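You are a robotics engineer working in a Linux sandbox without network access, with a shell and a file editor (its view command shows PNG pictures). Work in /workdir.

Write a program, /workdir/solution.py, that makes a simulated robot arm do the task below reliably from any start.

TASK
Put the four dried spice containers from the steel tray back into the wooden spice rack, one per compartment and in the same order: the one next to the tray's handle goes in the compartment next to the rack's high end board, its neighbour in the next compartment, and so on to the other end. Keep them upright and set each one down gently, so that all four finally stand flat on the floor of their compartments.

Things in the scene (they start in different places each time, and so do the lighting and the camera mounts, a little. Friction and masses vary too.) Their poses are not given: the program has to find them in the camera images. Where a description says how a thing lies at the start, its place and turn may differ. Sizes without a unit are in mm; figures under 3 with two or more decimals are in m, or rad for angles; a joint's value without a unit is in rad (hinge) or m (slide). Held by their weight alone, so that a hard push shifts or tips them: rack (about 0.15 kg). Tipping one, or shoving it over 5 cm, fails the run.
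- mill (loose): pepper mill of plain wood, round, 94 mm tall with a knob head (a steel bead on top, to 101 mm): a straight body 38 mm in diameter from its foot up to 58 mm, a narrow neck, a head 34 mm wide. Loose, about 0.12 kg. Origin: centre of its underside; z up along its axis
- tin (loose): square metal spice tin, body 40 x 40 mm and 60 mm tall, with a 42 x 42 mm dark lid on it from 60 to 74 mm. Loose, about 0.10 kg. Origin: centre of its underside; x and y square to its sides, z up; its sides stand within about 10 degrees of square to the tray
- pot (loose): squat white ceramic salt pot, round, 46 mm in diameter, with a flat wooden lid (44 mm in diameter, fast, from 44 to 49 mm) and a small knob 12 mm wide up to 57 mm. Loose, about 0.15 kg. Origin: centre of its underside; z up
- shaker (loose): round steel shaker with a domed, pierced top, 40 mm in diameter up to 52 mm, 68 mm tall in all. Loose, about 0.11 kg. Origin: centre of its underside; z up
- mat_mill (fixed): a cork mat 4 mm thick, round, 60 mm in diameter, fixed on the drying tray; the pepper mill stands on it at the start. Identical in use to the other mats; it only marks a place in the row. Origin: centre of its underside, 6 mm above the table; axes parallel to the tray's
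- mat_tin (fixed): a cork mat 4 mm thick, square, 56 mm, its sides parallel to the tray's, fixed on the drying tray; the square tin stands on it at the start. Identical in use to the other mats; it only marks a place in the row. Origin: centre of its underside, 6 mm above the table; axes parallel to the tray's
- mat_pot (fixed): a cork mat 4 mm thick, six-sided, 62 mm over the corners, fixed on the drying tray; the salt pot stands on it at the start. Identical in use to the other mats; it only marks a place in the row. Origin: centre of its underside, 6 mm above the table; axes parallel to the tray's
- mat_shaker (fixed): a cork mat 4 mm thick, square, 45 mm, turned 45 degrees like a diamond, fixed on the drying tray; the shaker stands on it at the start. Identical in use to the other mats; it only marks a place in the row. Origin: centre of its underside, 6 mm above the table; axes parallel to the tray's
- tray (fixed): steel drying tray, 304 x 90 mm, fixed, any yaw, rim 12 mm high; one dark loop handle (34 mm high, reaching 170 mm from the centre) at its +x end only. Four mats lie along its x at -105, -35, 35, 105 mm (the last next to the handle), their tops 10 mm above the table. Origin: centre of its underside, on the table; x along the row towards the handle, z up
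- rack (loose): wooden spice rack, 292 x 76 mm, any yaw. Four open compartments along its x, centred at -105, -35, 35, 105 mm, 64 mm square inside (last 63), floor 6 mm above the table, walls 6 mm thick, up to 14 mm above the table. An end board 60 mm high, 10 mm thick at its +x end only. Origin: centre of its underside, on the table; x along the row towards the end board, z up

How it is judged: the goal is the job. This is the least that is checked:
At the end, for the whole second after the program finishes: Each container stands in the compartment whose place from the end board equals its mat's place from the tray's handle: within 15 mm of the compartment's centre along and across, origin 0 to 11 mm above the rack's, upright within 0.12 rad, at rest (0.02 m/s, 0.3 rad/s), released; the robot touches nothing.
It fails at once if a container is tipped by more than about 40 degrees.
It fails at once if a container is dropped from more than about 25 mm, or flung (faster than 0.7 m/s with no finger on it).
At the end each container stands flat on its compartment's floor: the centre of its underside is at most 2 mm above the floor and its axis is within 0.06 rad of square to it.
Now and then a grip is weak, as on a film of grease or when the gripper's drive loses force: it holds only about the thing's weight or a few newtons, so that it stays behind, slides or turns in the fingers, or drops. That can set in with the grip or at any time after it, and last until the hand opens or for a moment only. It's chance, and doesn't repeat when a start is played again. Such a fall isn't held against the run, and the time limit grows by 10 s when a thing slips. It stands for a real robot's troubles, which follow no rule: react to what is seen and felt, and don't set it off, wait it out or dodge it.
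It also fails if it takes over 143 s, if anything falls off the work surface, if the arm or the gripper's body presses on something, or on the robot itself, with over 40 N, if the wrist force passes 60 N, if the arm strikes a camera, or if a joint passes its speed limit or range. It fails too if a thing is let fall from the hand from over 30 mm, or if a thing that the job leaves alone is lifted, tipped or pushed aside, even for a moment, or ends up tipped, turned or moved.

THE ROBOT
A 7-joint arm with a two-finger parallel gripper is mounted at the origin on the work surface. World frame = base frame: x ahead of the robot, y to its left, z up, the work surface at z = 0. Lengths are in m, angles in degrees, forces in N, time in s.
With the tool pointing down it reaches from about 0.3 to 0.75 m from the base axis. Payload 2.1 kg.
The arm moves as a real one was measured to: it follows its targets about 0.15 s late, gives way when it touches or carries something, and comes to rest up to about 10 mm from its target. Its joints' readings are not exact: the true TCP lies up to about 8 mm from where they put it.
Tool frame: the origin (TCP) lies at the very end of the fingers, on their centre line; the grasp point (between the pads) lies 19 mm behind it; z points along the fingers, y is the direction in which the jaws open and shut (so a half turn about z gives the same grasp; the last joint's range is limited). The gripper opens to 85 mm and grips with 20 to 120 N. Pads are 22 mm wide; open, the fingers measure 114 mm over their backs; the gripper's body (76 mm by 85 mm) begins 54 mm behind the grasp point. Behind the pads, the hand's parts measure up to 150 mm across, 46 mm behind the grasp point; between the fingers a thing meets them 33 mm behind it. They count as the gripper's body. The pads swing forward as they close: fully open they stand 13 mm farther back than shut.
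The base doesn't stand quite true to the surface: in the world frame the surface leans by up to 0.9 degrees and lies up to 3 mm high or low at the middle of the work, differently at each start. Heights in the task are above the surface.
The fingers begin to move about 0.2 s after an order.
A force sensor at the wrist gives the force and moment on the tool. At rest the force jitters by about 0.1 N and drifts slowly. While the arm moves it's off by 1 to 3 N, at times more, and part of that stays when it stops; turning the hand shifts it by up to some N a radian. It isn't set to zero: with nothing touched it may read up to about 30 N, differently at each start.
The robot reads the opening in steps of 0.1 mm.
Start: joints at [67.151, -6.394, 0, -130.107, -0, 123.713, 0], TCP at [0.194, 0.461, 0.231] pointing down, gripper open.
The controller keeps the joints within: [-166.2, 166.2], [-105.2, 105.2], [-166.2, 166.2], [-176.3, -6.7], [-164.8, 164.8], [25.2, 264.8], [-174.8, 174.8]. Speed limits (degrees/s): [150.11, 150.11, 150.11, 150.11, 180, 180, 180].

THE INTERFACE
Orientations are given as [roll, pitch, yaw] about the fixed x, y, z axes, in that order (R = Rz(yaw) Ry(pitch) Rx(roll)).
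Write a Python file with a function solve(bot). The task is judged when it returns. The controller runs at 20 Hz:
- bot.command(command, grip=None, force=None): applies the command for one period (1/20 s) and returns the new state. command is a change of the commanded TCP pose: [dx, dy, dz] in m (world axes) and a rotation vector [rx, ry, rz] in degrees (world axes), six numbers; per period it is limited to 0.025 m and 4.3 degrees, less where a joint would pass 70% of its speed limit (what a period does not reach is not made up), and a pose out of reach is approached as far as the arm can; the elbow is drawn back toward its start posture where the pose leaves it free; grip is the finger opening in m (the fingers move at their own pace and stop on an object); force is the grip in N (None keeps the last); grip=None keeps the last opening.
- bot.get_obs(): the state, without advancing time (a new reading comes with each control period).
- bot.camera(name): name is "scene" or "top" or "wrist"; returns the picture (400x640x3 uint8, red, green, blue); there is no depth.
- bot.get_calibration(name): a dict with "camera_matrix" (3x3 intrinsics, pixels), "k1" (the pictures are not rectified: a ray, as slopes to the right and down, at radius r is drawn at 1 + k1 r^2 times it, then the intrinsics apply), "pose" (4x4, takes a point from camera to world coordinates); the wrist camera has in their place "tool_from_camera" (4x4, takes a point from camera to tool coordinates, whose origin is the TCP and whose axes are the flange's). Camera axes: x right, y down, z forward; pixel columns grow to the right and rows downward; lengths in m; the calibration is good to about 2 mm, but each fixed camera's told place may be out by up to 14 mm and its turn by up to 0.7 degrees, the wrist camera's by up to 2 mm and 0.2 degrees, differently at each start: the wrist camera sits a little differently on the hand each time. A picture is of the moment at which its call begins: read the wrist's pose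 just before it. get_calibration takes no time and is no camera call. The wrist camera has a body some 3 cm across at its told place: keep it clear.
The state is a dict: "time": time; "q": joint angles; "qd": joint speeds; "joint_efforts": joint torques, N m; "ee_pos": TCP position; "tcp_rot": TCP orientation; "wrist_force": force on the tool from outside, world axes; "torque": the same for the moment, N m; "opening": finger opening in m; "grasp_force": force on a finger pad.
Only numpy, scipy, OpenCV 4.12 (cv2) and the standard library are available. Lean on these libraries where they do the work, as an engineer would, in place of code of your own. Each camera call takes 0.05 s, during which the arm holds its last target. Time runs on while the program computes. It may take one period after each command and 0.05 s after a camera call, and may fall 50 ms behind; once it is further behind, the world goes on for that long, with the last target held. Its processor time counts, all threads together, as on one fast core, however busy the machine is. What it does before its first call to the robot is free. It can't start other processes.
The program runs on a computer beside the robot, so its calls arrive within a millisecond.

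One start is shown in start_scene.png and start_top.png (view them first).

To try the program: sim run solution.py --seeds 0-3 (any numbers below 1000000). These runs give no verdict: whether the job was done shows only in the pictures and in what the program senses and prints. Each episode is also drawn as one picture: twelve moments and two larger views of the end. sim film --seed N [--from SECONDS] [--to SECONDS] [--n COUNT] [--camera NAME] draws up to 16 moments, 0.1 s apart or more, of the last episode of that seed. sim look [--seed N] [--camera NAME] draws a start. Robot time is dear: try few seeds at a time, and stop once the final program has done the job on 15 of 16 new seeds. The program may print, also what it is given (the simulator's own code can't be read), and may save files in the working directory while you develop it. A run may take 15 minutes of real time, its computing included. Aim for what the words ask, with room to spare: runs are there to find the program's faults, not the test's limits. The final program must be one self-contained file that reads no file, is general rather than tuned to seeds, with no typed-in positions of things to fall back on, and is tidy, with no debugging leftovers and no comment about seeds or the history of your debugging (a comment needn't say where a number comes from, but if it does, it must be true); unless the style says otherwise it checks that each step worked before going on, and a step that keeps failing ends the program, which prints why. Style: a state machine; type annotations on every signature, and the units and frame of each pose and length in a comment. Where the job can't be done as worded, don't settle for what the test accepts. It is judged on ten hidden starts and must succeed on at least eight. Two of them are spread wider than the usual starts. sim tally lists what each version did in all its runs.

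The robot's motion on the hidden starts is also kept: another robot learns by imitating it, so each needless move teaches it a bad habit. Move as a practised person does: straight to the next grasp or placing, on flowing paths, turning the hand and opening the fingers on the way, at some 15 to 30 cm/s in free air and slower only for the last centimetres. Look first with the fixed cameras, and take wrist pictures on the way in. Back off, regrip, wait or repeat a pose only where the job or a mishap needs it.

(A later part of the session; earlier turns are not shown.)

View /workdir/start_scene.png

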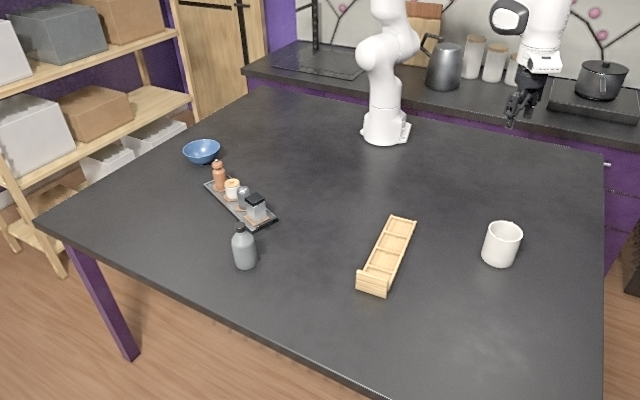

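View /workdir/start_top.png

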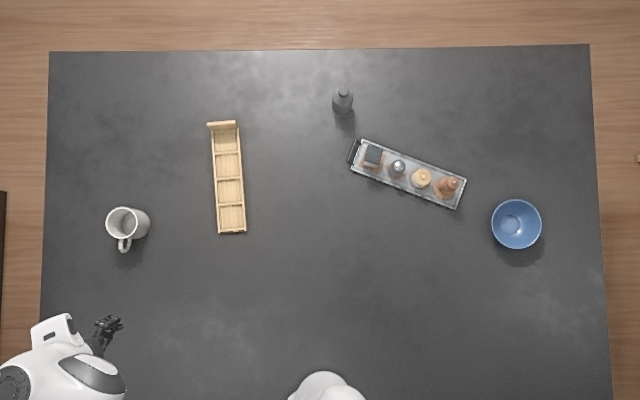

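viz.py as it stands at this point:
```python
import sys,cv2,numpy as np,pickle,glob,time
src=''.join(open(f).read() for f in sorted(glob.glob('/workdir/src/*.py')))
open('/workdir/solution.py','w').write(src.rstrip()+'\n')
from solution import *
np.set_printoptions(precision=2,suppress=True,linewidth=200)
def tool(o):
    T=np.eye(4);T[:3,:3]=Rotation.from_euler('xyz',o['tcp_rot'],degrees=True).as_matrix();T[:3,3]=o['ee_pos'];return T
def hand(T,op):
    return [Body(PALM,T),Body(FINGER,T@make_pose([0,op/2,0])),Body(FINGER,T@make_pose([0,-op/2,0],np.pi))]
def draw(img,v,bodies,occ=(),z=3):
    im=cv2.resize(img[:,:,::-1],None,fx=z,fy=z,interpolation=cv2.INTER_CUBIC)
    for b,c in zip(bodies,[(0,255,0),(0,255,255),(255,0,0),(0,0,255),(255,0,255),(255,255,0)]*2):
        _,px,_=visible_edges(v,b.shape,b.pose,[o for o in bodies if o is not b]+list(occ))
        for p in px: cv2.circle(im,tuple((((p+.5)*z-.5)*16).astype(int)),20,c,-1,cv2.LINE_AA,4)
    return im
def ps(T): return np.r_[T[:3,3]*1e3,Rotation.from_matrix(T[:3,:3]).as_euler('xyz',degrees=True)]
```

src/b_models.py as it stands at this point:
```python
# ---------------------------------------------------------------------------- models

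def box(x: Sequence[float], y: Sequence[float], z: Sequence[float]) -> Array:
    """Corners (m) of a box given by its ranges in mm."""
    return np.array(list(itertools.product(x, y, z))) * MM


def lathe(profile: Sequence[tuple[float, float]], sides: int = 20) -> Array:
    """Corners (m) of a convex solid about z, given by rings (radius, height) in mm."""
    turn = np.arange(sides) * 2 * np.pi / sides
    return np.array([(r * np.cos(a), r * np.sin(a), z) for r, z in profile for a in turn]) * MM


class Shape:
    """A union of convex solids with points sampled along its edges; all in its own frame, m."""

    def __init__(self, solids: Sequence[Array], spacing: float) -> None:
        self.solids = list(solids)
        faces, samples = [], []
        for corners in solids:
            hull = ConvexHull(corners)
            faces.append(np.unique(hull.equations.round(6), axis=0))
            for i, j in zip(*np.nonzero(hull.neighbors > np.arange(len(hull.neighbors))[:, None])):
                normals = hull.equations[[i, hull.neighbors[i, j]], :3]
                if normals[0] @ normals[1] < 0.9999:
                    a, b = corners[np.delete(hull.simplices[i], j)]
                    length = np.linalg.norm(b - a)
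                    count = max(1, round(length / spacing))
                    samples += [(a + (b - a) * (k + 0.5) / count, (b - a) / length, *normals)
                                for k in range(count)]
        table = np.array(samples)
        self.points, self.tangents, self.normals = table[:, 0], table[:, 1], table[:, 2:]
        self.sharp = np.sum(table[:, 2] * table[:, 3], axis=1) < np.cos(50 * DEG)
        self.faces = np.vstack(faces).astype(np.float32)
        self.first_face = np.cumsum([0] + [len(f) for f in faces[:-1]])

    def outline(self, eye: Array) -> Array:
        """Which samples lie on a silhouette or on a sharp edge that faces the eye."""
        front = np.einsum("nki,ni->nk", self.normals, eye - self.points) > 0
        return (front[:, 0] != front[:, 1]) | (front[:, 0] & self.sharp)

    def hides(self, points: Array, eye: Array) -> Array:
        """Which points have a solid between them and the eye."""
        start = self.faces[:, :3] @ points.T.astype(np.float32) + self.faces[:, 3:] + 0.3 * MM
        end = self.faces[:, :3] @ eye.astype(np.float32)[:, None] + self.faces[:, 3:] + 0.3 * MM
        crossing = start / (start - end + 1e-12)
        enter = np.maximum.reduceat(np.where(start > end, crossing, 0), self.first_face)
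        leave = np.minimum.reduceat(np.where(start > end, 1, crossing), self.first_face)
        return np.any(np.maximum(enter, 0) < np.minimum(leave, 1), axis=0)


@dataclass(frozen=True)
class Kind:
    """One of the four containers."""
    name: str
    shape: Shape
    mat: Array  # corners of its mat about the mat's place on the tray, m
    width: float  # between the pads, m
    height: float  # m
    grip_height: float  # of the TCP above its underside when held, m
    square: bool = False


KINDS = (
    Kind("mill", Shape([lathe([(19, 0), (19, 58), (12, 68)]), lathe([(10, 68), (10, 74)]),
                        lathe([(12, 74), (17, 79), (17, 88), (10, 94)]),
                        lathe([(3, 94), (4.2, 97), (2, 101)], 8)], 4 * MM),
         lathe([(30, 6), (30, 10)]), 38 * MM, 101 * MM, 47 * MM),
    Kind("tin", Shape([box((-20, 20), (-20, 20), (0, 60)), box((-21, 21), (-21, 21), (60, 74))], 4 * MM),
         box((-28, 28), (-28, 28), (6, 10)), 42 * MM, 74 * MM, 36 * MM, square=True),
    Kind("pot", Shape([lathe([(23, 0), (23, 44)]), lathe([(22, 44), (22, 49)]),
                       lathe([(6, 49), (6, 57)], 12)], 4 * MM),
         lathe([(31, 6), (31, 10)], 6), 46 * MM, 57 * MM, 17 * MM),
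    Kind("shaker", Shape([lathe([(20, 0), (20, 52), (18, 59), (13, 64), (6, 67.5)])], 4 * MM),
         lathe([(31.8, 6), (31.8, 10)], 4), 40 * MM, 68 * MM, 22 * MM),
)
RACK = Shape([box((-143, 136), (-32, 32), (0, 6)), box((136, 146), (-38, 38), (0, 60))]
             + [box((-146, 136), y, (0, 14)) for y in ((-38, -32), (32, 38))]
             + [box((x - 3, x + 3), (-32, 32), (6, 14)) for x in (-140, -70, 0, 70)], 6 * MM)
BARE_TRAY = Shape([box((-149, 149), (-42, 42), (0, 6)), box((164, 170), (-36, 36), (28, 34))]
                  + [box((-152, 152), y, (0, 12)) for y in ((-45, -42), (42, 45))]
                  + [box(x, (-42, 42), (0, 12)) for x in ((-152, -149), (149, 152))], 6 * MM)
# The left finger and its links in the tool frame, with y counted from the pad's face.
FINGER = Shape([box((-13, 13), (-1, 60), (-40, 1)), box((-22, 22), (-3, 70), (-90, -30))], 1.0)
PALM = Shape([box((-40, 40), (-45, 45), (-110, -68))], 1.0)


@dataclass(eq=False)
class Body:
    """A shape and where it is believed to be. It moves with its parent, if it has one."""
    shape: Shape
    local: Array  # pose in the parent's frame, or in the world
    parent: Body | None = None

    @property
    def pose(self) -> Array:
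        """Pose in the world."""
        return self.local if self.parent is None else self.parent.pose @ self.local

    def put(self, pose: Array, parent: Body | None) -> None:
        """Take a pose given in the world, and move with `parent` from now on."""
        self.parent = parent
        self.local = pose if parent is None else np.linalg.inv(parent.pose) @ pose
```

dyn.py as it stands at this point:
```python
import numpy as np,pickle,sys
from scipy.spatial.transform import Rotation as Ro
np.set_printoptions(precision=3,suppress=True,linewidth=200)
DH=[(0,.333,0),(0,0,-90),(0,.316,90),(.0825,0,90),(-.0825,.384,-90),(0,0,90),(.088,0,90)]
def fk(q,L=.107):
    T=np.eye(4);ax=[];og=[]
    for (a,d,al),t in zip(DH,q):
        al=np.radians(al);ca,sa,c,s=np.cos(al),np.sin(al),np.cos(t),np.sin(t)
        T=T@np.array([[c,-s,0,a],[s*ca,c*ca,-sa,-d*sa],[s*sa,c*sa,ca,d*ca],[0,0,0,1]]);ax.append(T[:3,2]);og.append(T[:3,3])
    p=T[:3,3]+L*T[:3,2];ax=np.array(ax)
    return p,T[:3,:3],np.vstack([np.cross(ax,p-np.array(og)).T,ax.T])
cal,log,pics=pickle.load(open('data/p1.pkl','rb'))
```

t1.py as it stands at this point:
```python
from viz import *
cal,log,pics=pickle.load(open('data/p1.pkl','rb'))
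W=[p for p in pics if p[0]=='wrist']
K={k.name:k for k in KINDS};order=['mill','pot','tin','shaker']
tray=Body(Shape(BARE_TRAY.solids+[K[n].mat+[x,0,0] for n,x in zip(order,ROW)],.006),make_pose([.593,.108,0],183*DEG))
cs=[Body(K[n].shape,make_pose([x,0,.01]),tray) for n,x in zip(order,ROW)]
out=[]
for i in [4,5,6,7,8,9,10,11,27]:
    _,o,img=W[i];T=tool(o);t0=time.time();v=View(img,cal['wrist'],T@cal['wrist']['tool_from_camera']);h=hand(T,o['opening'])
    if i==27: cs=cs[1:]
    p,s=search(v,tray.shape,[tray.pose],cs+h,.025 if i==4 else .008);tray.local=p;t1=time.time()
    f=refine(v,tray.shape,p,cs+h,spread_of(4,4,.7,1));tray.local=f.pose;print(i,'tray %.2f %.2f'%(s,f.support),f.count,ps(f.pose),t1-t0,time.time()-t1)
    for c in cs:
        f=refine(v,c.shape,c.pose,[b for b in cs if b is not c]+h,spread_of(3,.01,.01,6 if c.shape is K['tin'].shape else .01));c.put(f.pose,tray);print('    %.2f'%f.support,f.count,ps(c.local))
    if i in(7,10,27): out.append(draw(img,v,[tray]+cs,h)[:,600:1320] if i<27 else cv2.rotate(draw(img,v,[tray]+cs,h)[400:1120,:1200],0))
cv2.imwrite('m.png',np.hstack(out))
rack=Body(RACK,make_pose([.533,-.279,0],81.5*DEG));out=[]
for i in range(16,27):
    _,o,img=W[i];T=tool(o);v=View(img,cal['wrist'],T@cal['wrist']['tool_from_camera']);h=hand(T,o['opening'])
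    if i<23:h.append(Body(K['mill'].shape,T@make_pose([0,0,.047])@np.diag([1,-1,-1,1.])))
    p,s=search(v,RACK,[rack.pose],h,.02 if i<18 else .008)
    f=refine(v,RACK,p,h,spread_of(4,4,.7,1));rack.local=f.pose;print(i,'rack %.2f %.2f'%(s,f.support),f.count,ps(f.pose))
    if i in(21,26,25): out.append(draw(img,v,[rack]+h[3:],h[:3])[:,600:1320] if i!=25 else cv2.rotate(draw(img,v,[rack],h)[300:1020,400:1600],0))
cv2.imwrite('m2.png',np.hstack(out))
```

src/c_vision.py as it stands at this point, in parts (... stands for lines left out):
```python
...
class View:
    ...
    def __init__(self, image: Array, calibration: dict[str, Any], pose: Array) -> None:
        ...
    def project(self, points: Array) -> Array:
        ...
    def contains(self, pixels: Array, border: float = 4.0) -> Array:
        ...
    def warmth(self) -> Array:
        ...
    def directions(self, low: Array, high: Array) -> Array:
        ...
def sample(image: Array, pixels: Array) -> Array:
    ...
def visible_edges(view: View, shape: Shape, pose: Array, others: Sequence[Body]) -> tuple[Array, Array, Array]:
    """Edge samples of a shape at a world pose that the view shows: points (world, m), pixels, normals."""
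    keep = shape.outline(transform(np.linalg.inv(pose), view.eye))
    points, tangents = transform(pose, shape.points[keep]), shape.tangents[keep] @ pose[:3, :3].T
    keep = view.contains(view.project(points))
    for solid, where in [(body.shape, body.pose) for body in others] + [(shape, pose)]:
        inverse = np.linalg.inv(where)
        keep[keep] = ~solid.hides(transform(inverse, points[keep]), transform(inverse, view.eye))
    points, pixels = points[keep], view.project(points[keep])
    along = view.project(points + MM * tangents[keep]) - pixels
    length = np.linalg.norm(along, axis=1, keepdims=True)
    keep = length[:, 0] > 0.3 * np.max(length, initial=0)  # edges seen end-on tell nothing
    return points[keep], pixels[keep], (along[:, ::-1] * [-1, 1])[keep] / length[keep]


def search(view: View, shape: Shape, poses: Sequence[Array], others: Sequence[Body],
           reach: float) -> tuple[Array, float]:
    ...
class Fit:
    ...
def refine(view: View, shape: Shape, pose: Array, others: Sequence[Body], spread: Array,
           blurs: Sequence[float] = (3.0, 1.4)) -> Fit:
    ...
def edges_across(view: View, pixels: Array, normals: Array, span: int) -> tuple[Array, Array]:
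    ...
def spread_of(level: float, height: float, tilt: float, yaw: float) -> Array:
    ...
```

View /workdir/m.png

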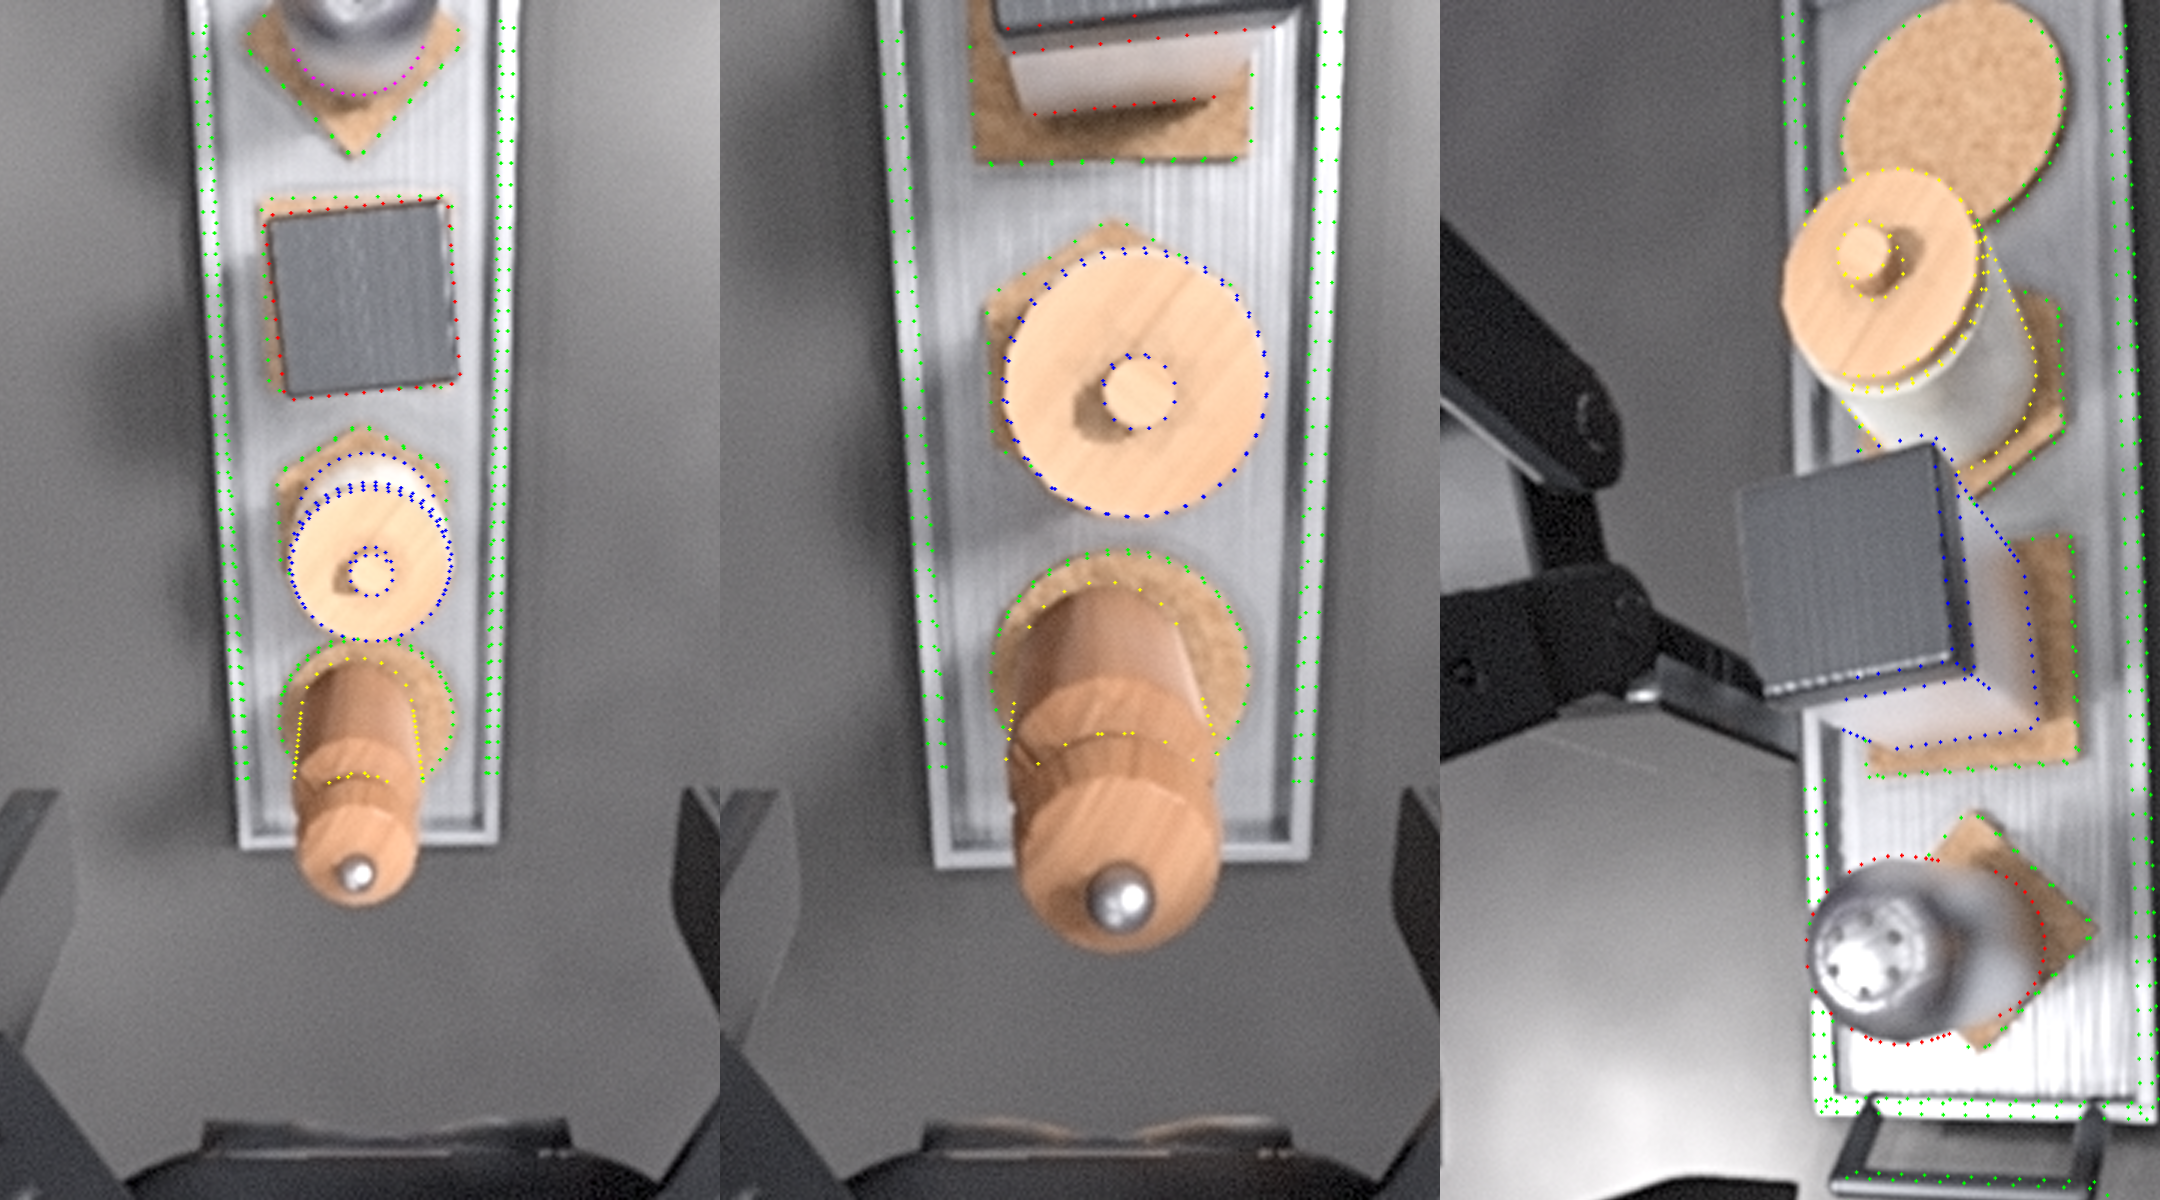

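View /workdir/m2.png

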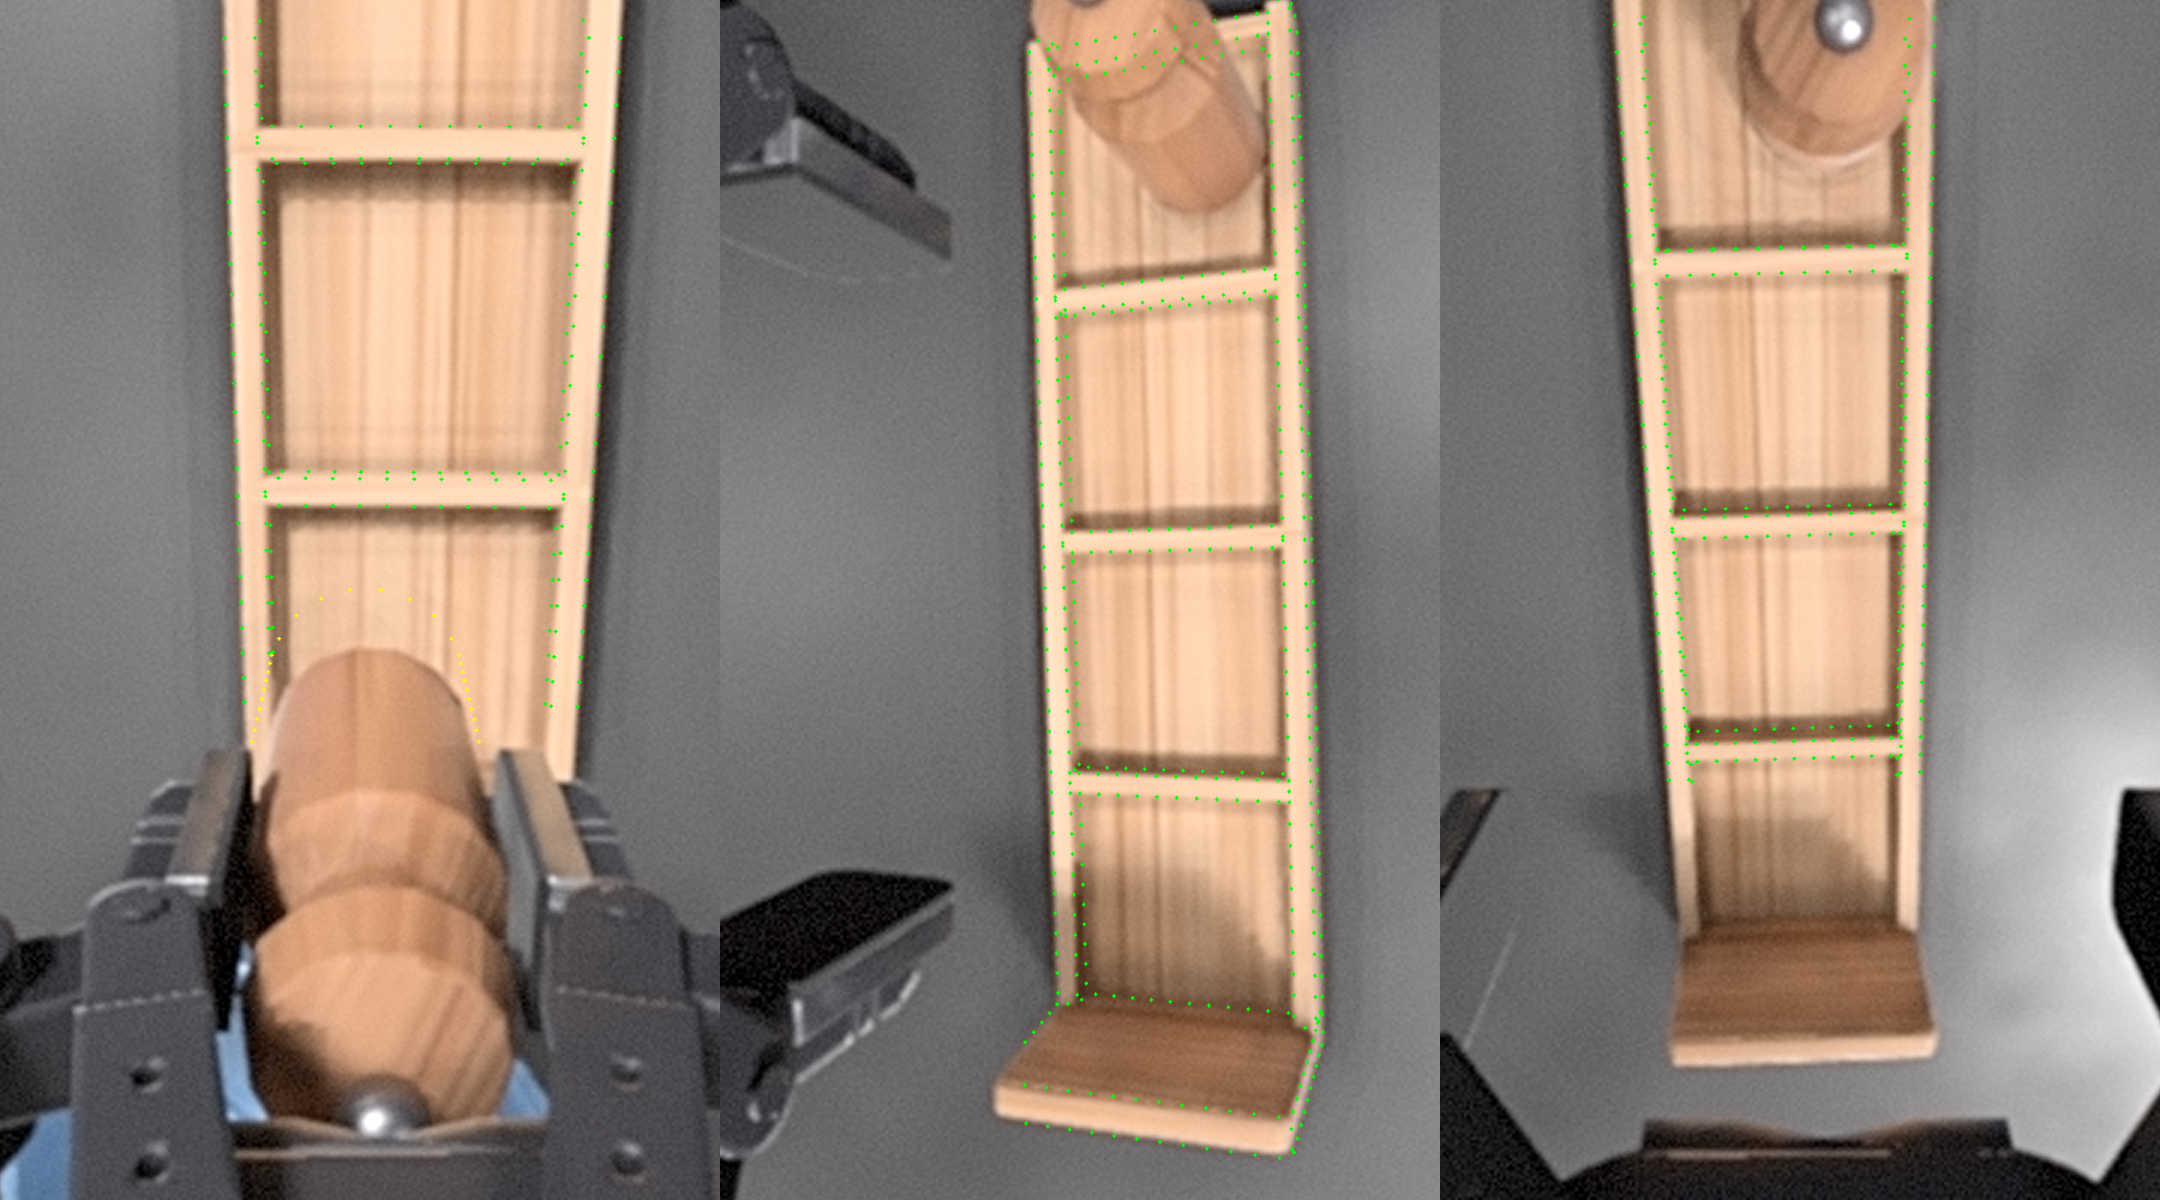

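```bash
cd /workdir; python3 - <<'E'
s=open('src/b_models.py').read()
s=s.replace("box((-40, 40), (-45, 45), (-110, -68))","box((-31, 31), (-45, 45), (-110, -92))")
s=s.replace("np.cos(50 * DEG)","np.cos(32 * DEG)")
s=s.replace("box((-149, 149), (-42, 42), (0, 6))","box((-148, 148), (-41, 41), (0, 6))").replace("((-45, -42), (42, 45))","((-45, -41), (41, 45))").replace("box(x, (-42, 42), (0, 12)) for x in ((-152, -149), (149, 152))","box(x, (-41, 41), (0, 12)) for x in ((-152, -148), (148, 152))")
s=s.replace("""lathe([(19, 0), (19, 58), (12, 68)]), lathe([(10, 68), (10, 74)]),
                        lathe([(12, 74), (17, 79), (17, 88), (10, 94)]),
                        lathe([(3, 94), (4.2, 97), (2, 101)], 8)]""","""lathe([(19, 0), (19, 58), (11, 68)]), lathe([(11, 72), (17, 78), (17, 88), (8, 94)]),
                        lathe([(4, 94), (4.5, 97), (3.8, 99), (2, 100.6)], 12)]""")
open('src/b_models.py','w').write(s)
E
cat > t2.py <<'E'
from viz import *
cal,log,pics=pickle.load(open('data/p1.pkl','rb'))
W=[p for p in pics if p[0]=='wrist']
K={k.name:k for k in KINDS};order=['mill','pot','tin','shaker']
tray=Body(Shape(BARE_TRAY.solids+[K[n].mat+[x,0,0] for n,x in zip(order,ROW)],.006),make_pose([.593,.108,0],183*DEG))
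cs=[Body(K[n].shape,make_pose([x,0,.01]),tray) for n,x in zip(order,ROW)]
out=[]
def crop(img,v,b,h):
    c=v.project(transform(b.pose,np.array([0,0,.04])))*5;x,y=c.astype(int)
    im=np.pad(draw(img,v,[b],h,5),[(400,400),(400,400),(0,0)]);return im[y:y+800,x+130:x+670]
for i in [4,5,6,7,8,9,10,11,12,27]:
    _,o,img=W[i];T=tool(o);t0=time.time();v=View(img,cal['wrist'],T@cal['wrist']['tool_from_camera']);h=hand(T,o['opening'])
    if i==27: cs=cs[1:]
    p,s=search(v,tray.shape,[tray.pose],cs+h,.025 if i==4 else .008);tray.local=p;t1=time.time()
    f=refine(v,tray.shape,p,cs+h,spread_of(4,4,.7,1));tray.local=f.pose;print(i,'tray %.2f %.2f'%(s,f.support),f.count,ps(f.pose))
    for c in cs:
        f=refine(v,c.shape,c.pose,[b for b in cs if b is not c]+h,spread_of(3,.01,.01,6 if c.shape is K['tin'].shape else .01));c.put(f.pose,tray);print('    %.2f'%f.support,f.count,ps(c.local))
    if i in(8,10,11,12): out.append(crop(img,v,cs[0],h))
    if i in(4,5,8,27): out.append(crop(img,v,cs[-1],h))
cv2.imwrite('m.png',np.vstack([np.hstack(out[:4]),np.hstack(out[4:])]))
E
python3 t2.py
```

View /workdir/m.png

```text
4 tray 0.55 0.94 486 [ 598.04  111.67   10.04    0.56    0.29 -174.75]
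    0.59 135 [-102.31    3.27    9.98   -0.     -0.     -0.  ]
    0.85 148 [-34.76  -1.59  10.02   0.     0.    -0.  ]
    0.78 80 [36.27 -0.58 10.01 -0.02  0.04  3.74]
    0.80 40 [108.16  -0.52  10.02   0.     0.     0.  ]
5 tray 0.74 0.95 417 [ 598.3   111.84    9.6     0.35    0.47 -174.72]
    0.56 133 [-100.93    3.03    9.99    0.     -0.     -0.  ]
    0.83 121 [-34.64  -1.51  10.02   0.     0.     0.  ]
    1.00 40 [36.83 -0.54 10.02 -0.02  0.04  4.58]
    1.00 16 [109.65  -1.03  10.04   0.     0.     0.  ]
6 tray 0.75 0.96 417 [ 598.27  111.71    9.44    0.31    0.5  -174.74]
    0.66 132 [-99.07   3.44  10.01  -0.     0.     0.  ]
    0.82 119 [-34.85  -1.59  10.02   0.     0.     0.  ]
    1.00 40 [36.71 -0.67 10.02 -0.02  0.04  4.4 ]
    0.94 16 [109.86  -1.27  10.04   0.     0.     0.  ]
7 tray 0.74 0.97 418 [ 598.27  111.65    9.59    0.27    0.46 -174.76]
    0.63 132 [-98.33   3.22  10.02  -0.     0.     0.  ]
    0.83 118 [-34.76  -1.64  10.02   0.     0.     0.  ]
    1.00 40 [36.79 -0.77 10.02 -0.02  0.04  4.4 ]
    1.00 16 [109.81  -1.13  10.04   0.     0.     0.  ]
8 tray 0.74 0.92 390 [ 598.    112.81    9.82    0.23    0.39 -174.67]
    0.68 95 [-100.67    3.37   10.     -0.      0.      0.  ]
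    0.78 129 [-34.21  -1.6   10.02   0.     0.     0.  ]
    0.78 40 [36.98 -0.79 10.02 -0.02  0.04  4.53]
    0.94 16 [110.26  -1.29  10.04   0.     0.     0.  ]
9 tray 0.75 0.95 295 [ 598.    113.24    9.79    0.04    0.46 -174.75]
    0.43 100 [-99.02   4.26  10.01  -0.     0.     0.  ]
    0.91 96 [-34.27  -1.74  10.02   0.     0.     0.  ]
    0.97 29 [36.71 -0.97 10.02 -0.03  0.04  5.1 ]
    0.00 0 [110.26  -1.29  10.04   0.     0.     0.  ]
10 tray 0.74 0.92 290 [ 597.71  113.62    9.61   -0.05    0.46 -174.69]
    0.39 106 [-99.6    3.9   10.01  -0.     0.    -0.  ]
    0.91 96 [-34.3   -1.81  10.02   0.     0.     0.  ]
    0.96 27 [36.67 -1.22 10.02 -0.03  0.04  5.43]
    0.00 0 [110.26  -1.29  10.04   0.     0.     0.  ]
11 tray 0.69 0.81 272 [ 597.36  114.15    8.57    0.33    0.76 -174.58]
    0.54 78 [-101.38    3.83    9.98   -0.      0.      0.  ]
    0.82 89 [-35.06  -1.69  10.01   0.     0.     0.  ]
    0.62 16 [36.49 -1.   10.01 -0.02  0.04  4.28]
    0.00 0 [110.26  -1.29  10.04   0.     0.     0.  ]
12 tray 0.71 0.84 201 [ 597.41  114.12    8.52    0.62    0.78 -174.58]
    0.19 59 [-101.02    4.2     9.98   -0.      0.     -0.  ]
    0.84 89 [-35.07  -1.44  10.01   0.     0.     0.  ]
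    0.67 15 [36.53 -0.87 10.01 -0.02  0.03  4.22]
    0.00 0 [110.26  -1.29  10.04   0.     0.     0.  ]
27 tray 0.66 0.86 413 [ 597.49  111.04    8.87   -0.7     1.04 -174.53]
    0.84 114 [-35.33  -2.07   9.99   0.     0.     0.  ]
    0.80 83 [35.35 -2.62  9.97 -0.01  0.04  3.74]
    0.80 45 [107.91  -1.32  10.     0.     0.     0.  ]
Traceback (most recent call last):
  File "/workdir/t2.py", line 20, in <module>
    cv2.imwrite('m.png',np.vstack([np.hstack(out[:4]),np.hstack(out[4:])]))
                                   ~~~~~~~~~^^^^^^^^^
ValueError: all the input array dimensions except for the concatenation axis must match exactly, but along dimension 0, the array at index 0 has size 800 and the array at index 1 has size 0
```

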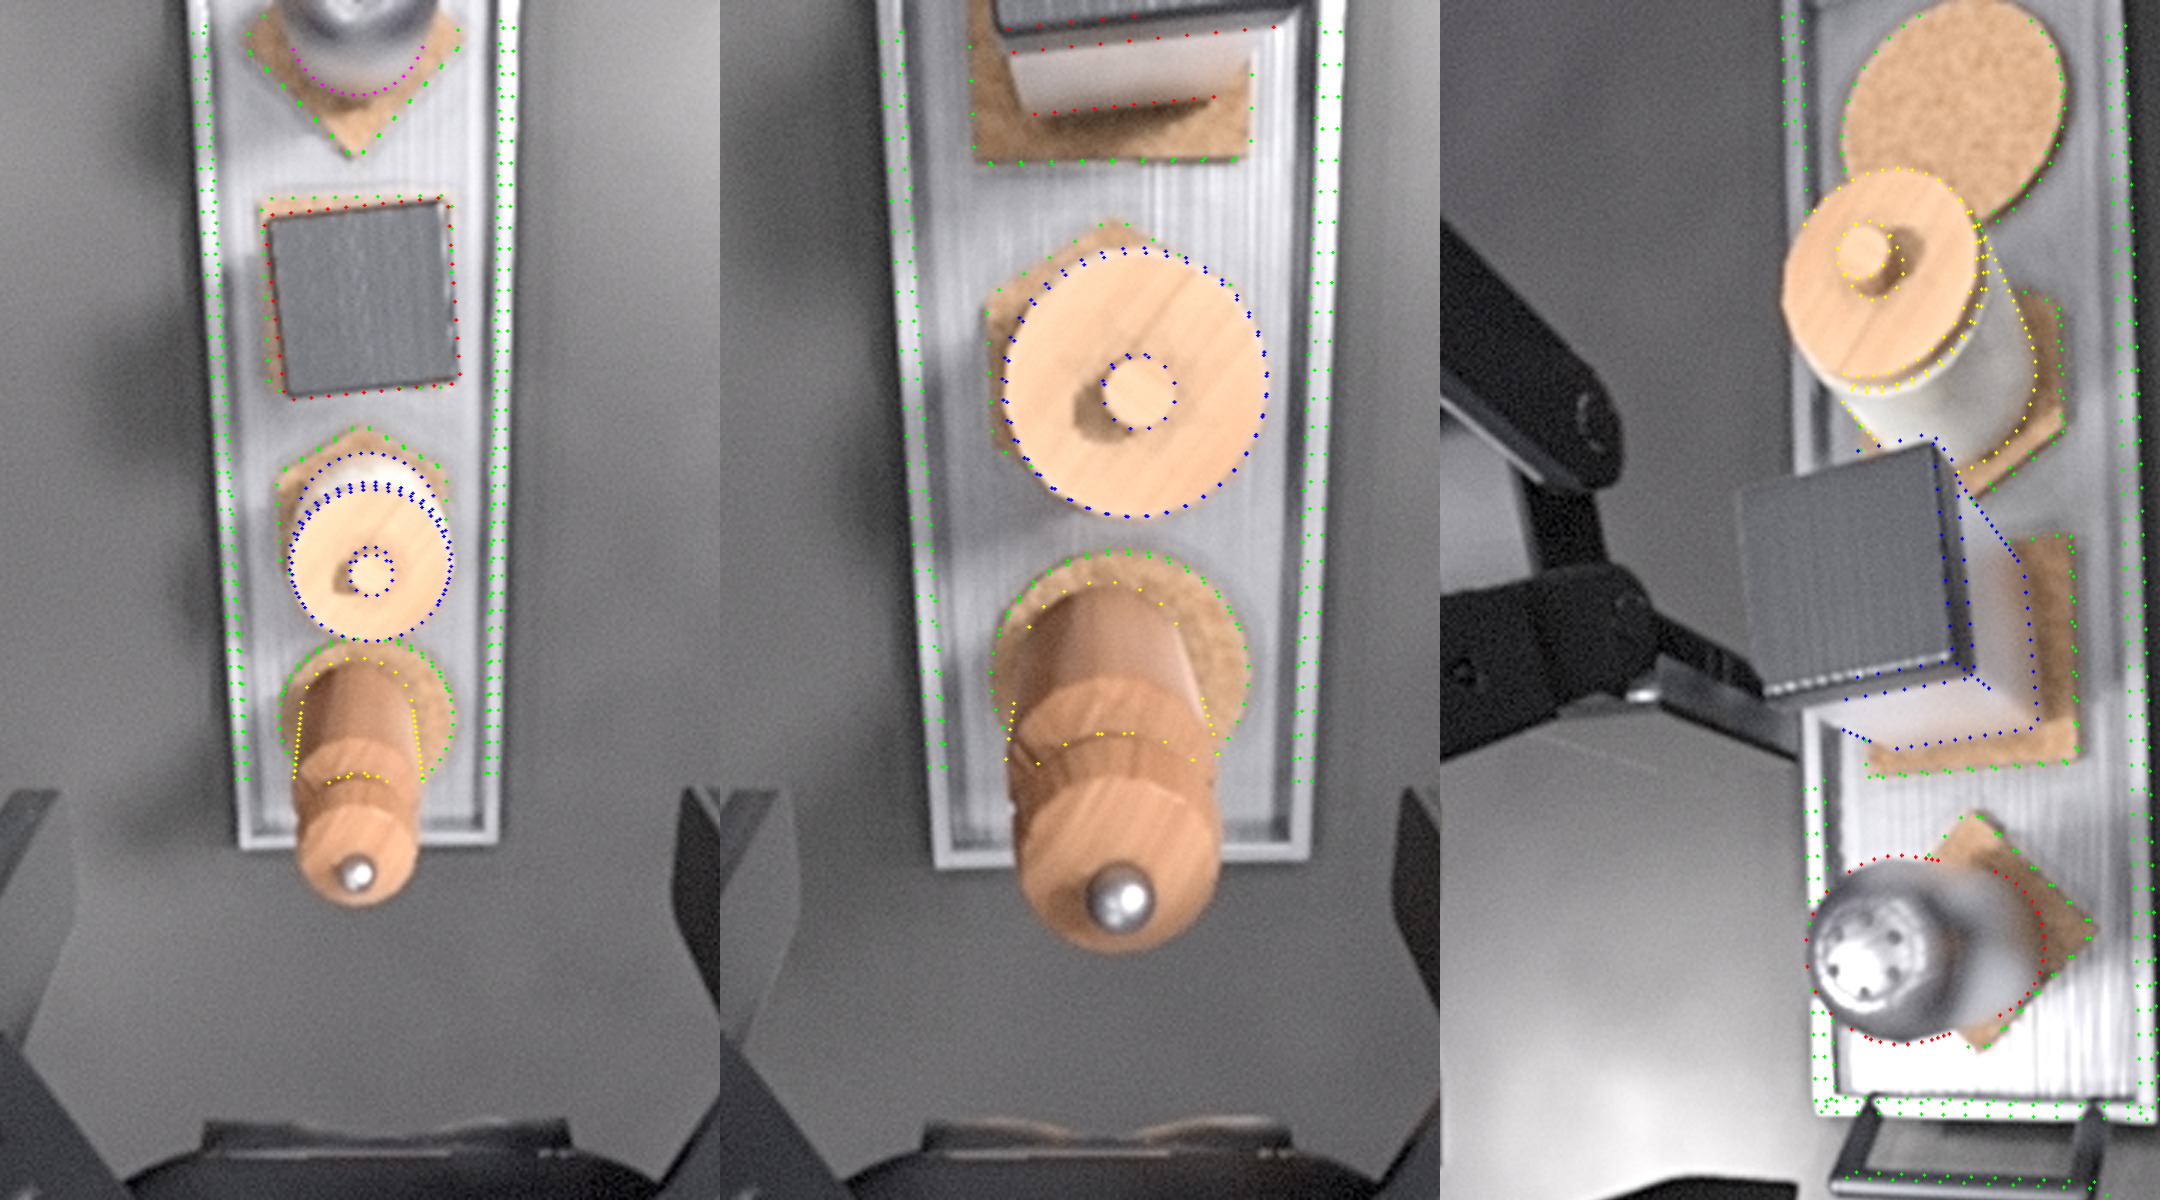

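```bash
cd /workdir; sed -i 's/if i in(4,5,8,27)/if i in(4,5,27)/; s/if i in(8,10,11,12)/if i in(4,8,10,11,12)/; s/x,y=c.astype(int)/x,y=np.clip(c.astype(int),0,[3100,1900])/' t2.py; python3 t2.py >/dev/null
```

View /workdir/m.png

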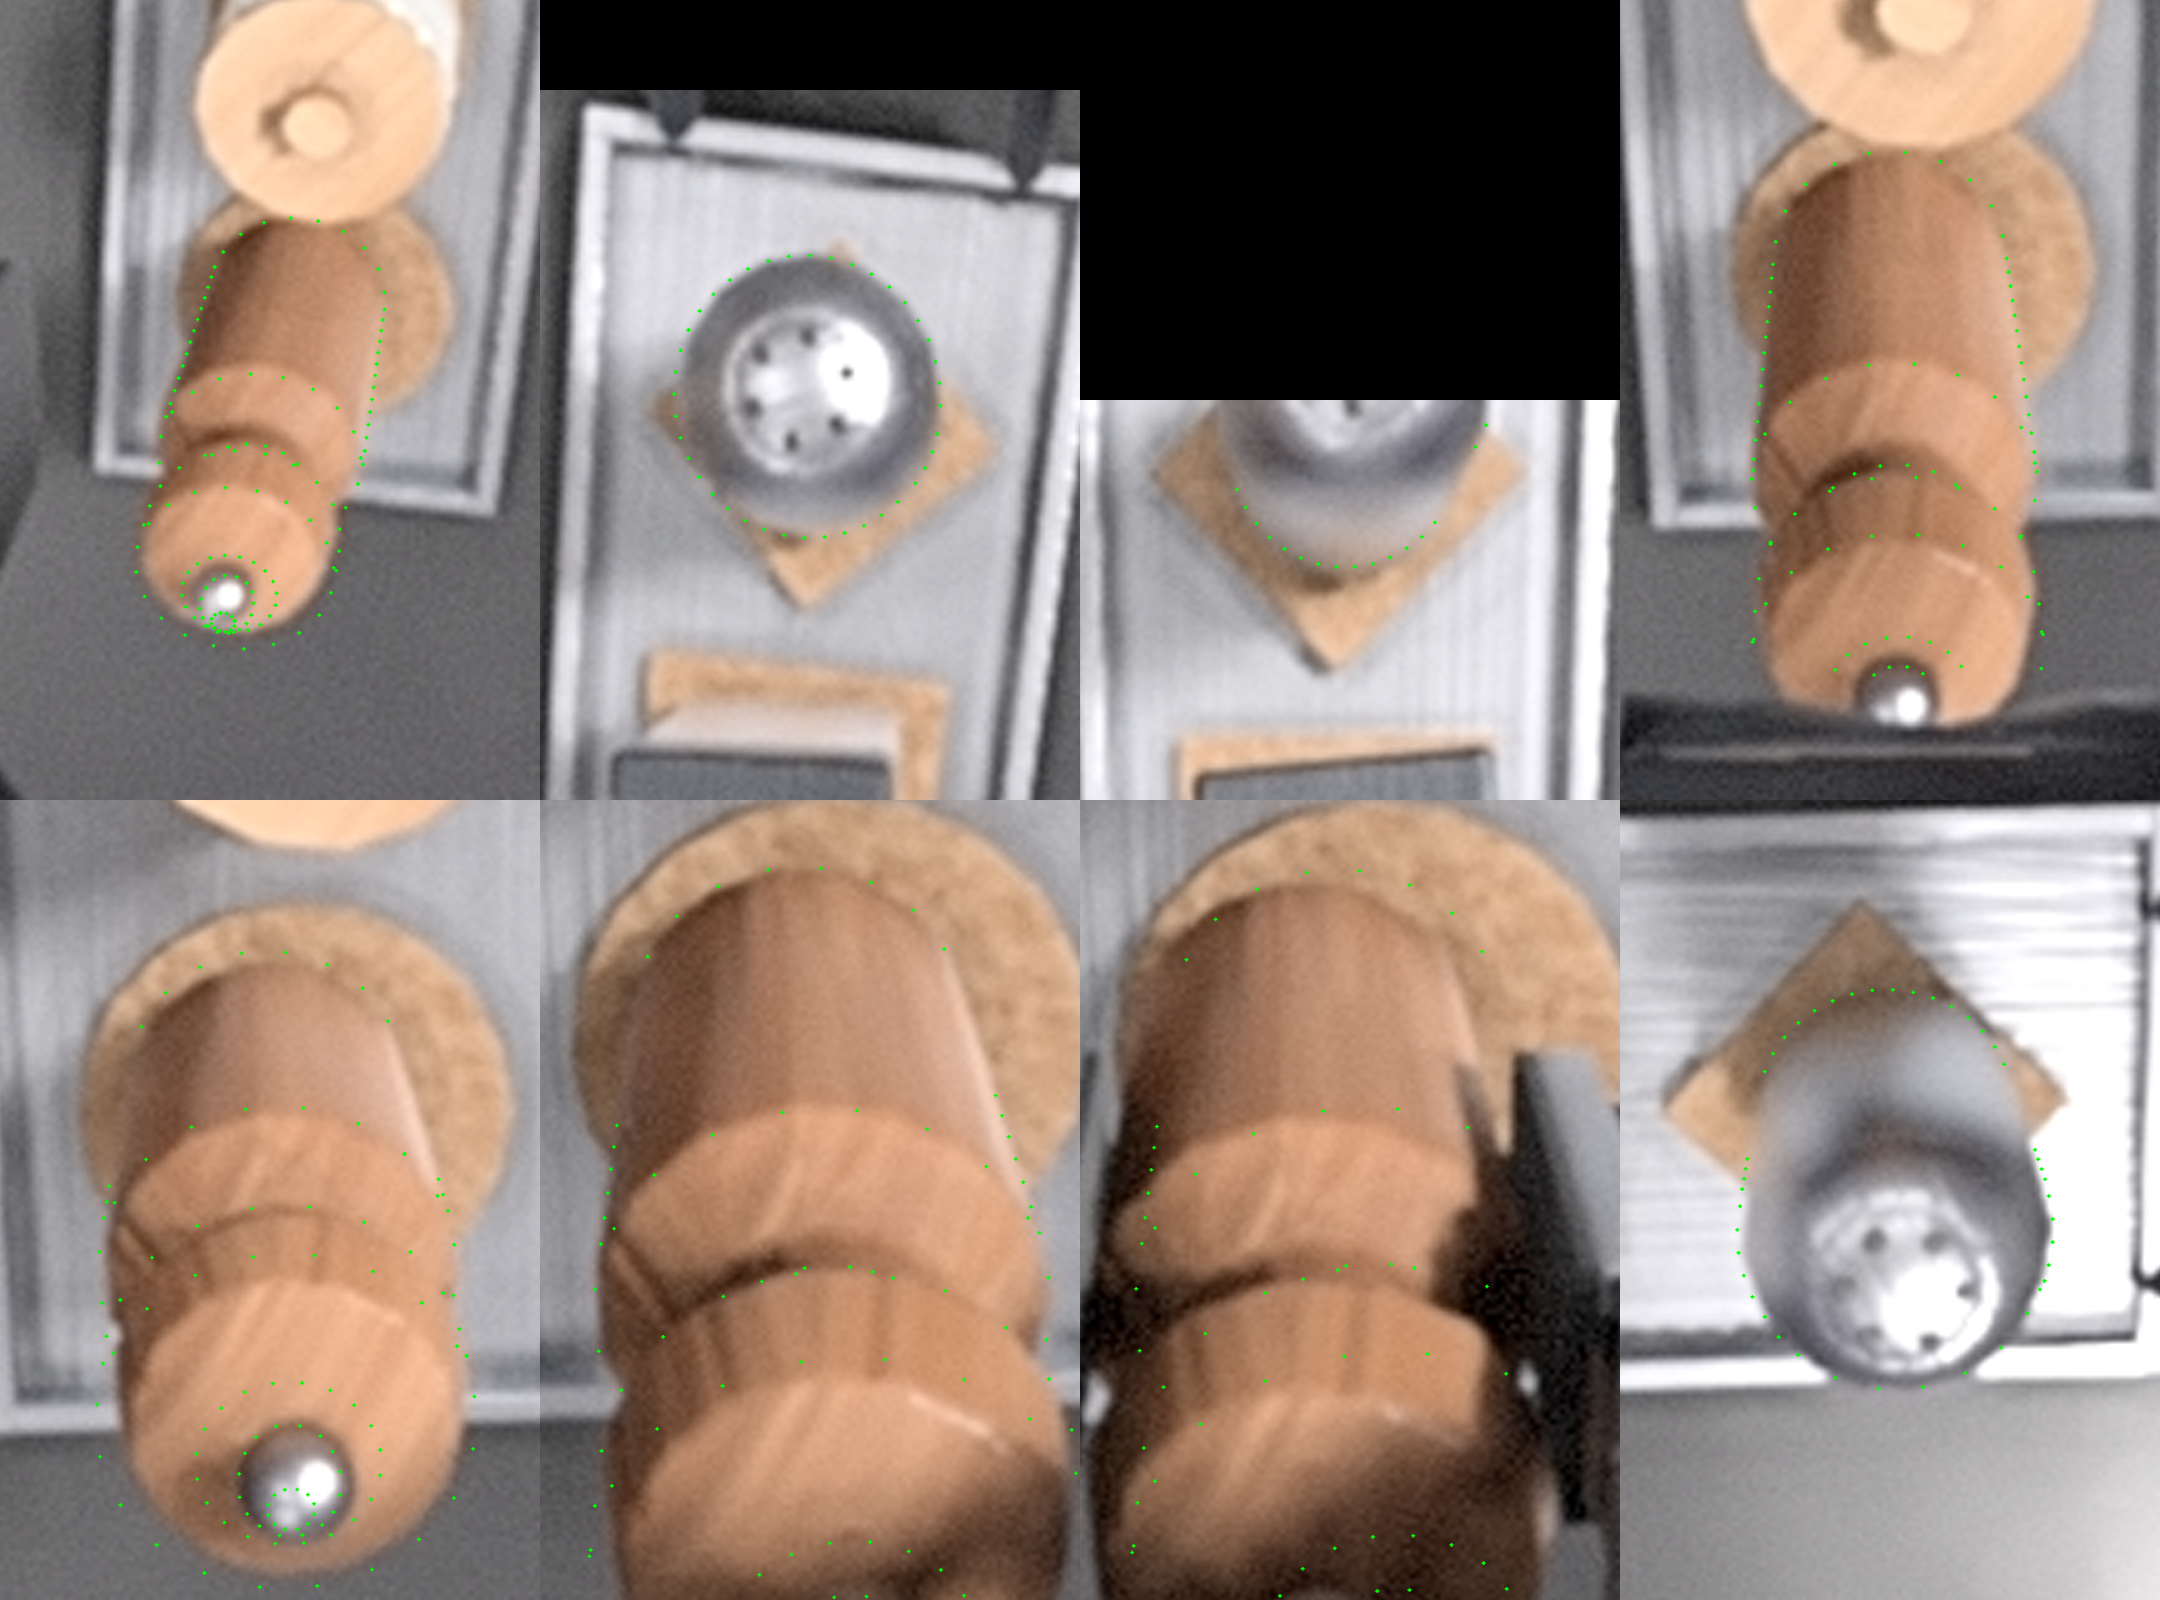

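```bash
cd /workdir; sed -i 's/> 0.3 \* np.max(length/> 0.15 * np.max(length/' src/c_vision.py; cat > t3.py <<'E'
exec(open('t2.py').read().split('out=[]')[0])
from scipy.optimize import differential_evolution
V=[]
for i in [4,5,6,7,8,9,10,11]:
    _,o,img=W[i];T=tool(o);v=View(img,cal['wrist'],T@cal['wrist']['tool_from_camera']);h=hand(T,o['opening'])
    p,s=search(v,tray.shape,[tray.pose],cs+h,.025 if i==4 else .008)
    tray.local=refine(v,tray.shape,p,cs+h,spread_of(4,4,.7,1)).pose
    m=Shape([lathe([(19,0),(19,58),(11,68)])],.003)
    f=refine(v,m,tray.pose@make_pose([-.1012,.0035,.01]),cs[1:]+h+[Body(Shape([lathe([(19,70),(19,94)])],1),cs[0].pose)],spread_of(3,.01,.01,.01));print(ps(np.linalg.inv(tray.pose)@f.pose),f.support)
    V.append((v,f.pose))
a=np.linspace(0,2*np.pi,60)
def ring(r,z,full):
    s=0
    for v,P in V[1:]:
        pts=transform(P,np.c_[r*np.cos(a),r*np.sin(a),z+0*a]*MM);n=pts-transform(P,np.array([0,0,z*MM]))
        k=(n@(v.eye-P[:3,3])>-.0003)|full;px=v.project(pts);t=np.gradient(px,axis=0);t/=np.linalg.norm(t,axis=1)[:,None];nn=t[:,::-1]*[-1,1]
        k&=px[:,1]<370
        if k.any():
            c=sample(v.lab,np.stack([px+nn,px-nn],1)[k]);s+=np.minimum(np.linalg.norm(c[:,0]-c[:,1],axis=1),25).sum()/60
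    return s
for b,full in (([(16.9,17.1),(72,82)],False),([(12,17),(83,92)],False),([(12,17),(83,92)],True),([(3.5,6),(93,99)],True),([(18.9,19.1),(54,62)],False)):
    r=differential_evolution(lambda x:-ring(*x,full),b,seed=0,maxiter=20);print(r.x,r.fun)
E
python3 t3.py
```

```text
[-100.84    3.3    10.     -0.      0.     -0.  ] 0.8947368421052632
[-100.79    3.3    10.     -0.      0.      0.  ] 0.926829268292683
[-100.84    3.29   10.     -0.      0.      0.  ] 0.926829268292683
[-100.71    3.22   10.     -0.      0.      0.  ] 0.9024390243902439
[-100.52    3.39   10.     -0.      0.      0.  ] 0.9135802469135802
[-100.59    3.45   10.01    0.      0.      0.  ] 0.7402597402597403
[-100.89    3.32   10.      0.      0.     -0.  ] 0.7763157894736842
[-101.42    3.66   10.      0.      0.      0.  ] 0.8571428571428571
[16.92 74.47] -59.616539001464844
[14.93 87.3 ] -80.31633758544922
[14.78 86.93] -135.7422332763672
[ 4.93 93.01] -139.99795532226562
[18.9 58. ] -69.341796875
```

```bash
cd /workdir; python3 - <<'E'
s=open('src/b_models.py').read()
s=s.replace("""lathe([(11, 72), (17, 78), (17, 88), (8, 94)]),
                        lathe([(4, 94), (4.5, 97), (3.8, 99), (2, 100.6)], 12)]""","""lathe([(11, 70), (17, 75.5), (15, 87.3), (4, 94)]),
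                        lathe([(4.8, 94), (4.8, 97), (3.5, 99.5), (1.3, 101)], 12)]""").replace("sides: int = 20","sides: int = 24")
open('src/b_models.py','w').write(s)
E
cat > calib.py <<'E'
# development only: recover camera poses of the `sim look` pictures from the table's outline
from viz import *
d=pickle.load(open(sorted(glob.glob('data/start_0*'))[0],'rb'))
def back(c,u,v,z=0):
    K=c['camera_matrix'];e=np.array([(u-K[0,2])/K[0,0],(v-K[1,2])/K[1,1]]);e=e/(1+c['k1']*e@e)
    r=c['pose'][:3,:3]@np.r_[e,1];o=c['pose'][:3,3];return o+r*(z-o[2])/r[2]
print(back(d['cal_top'],49,43),back(d['cal_top'],587,50),back(d['cal_scene'],33,217),back(d['cal_scene'],262,85),back(d['cal_scene'],603,156))
E
python3 calib.py
```

```text
[0.96 0.75 0.  ] [ 0.94 -0.75  0.  ] [ 0.94 -0.72  0.  ] [-0.25 -0.73  0.  ] [-0.33  0.77  0.  ]
```

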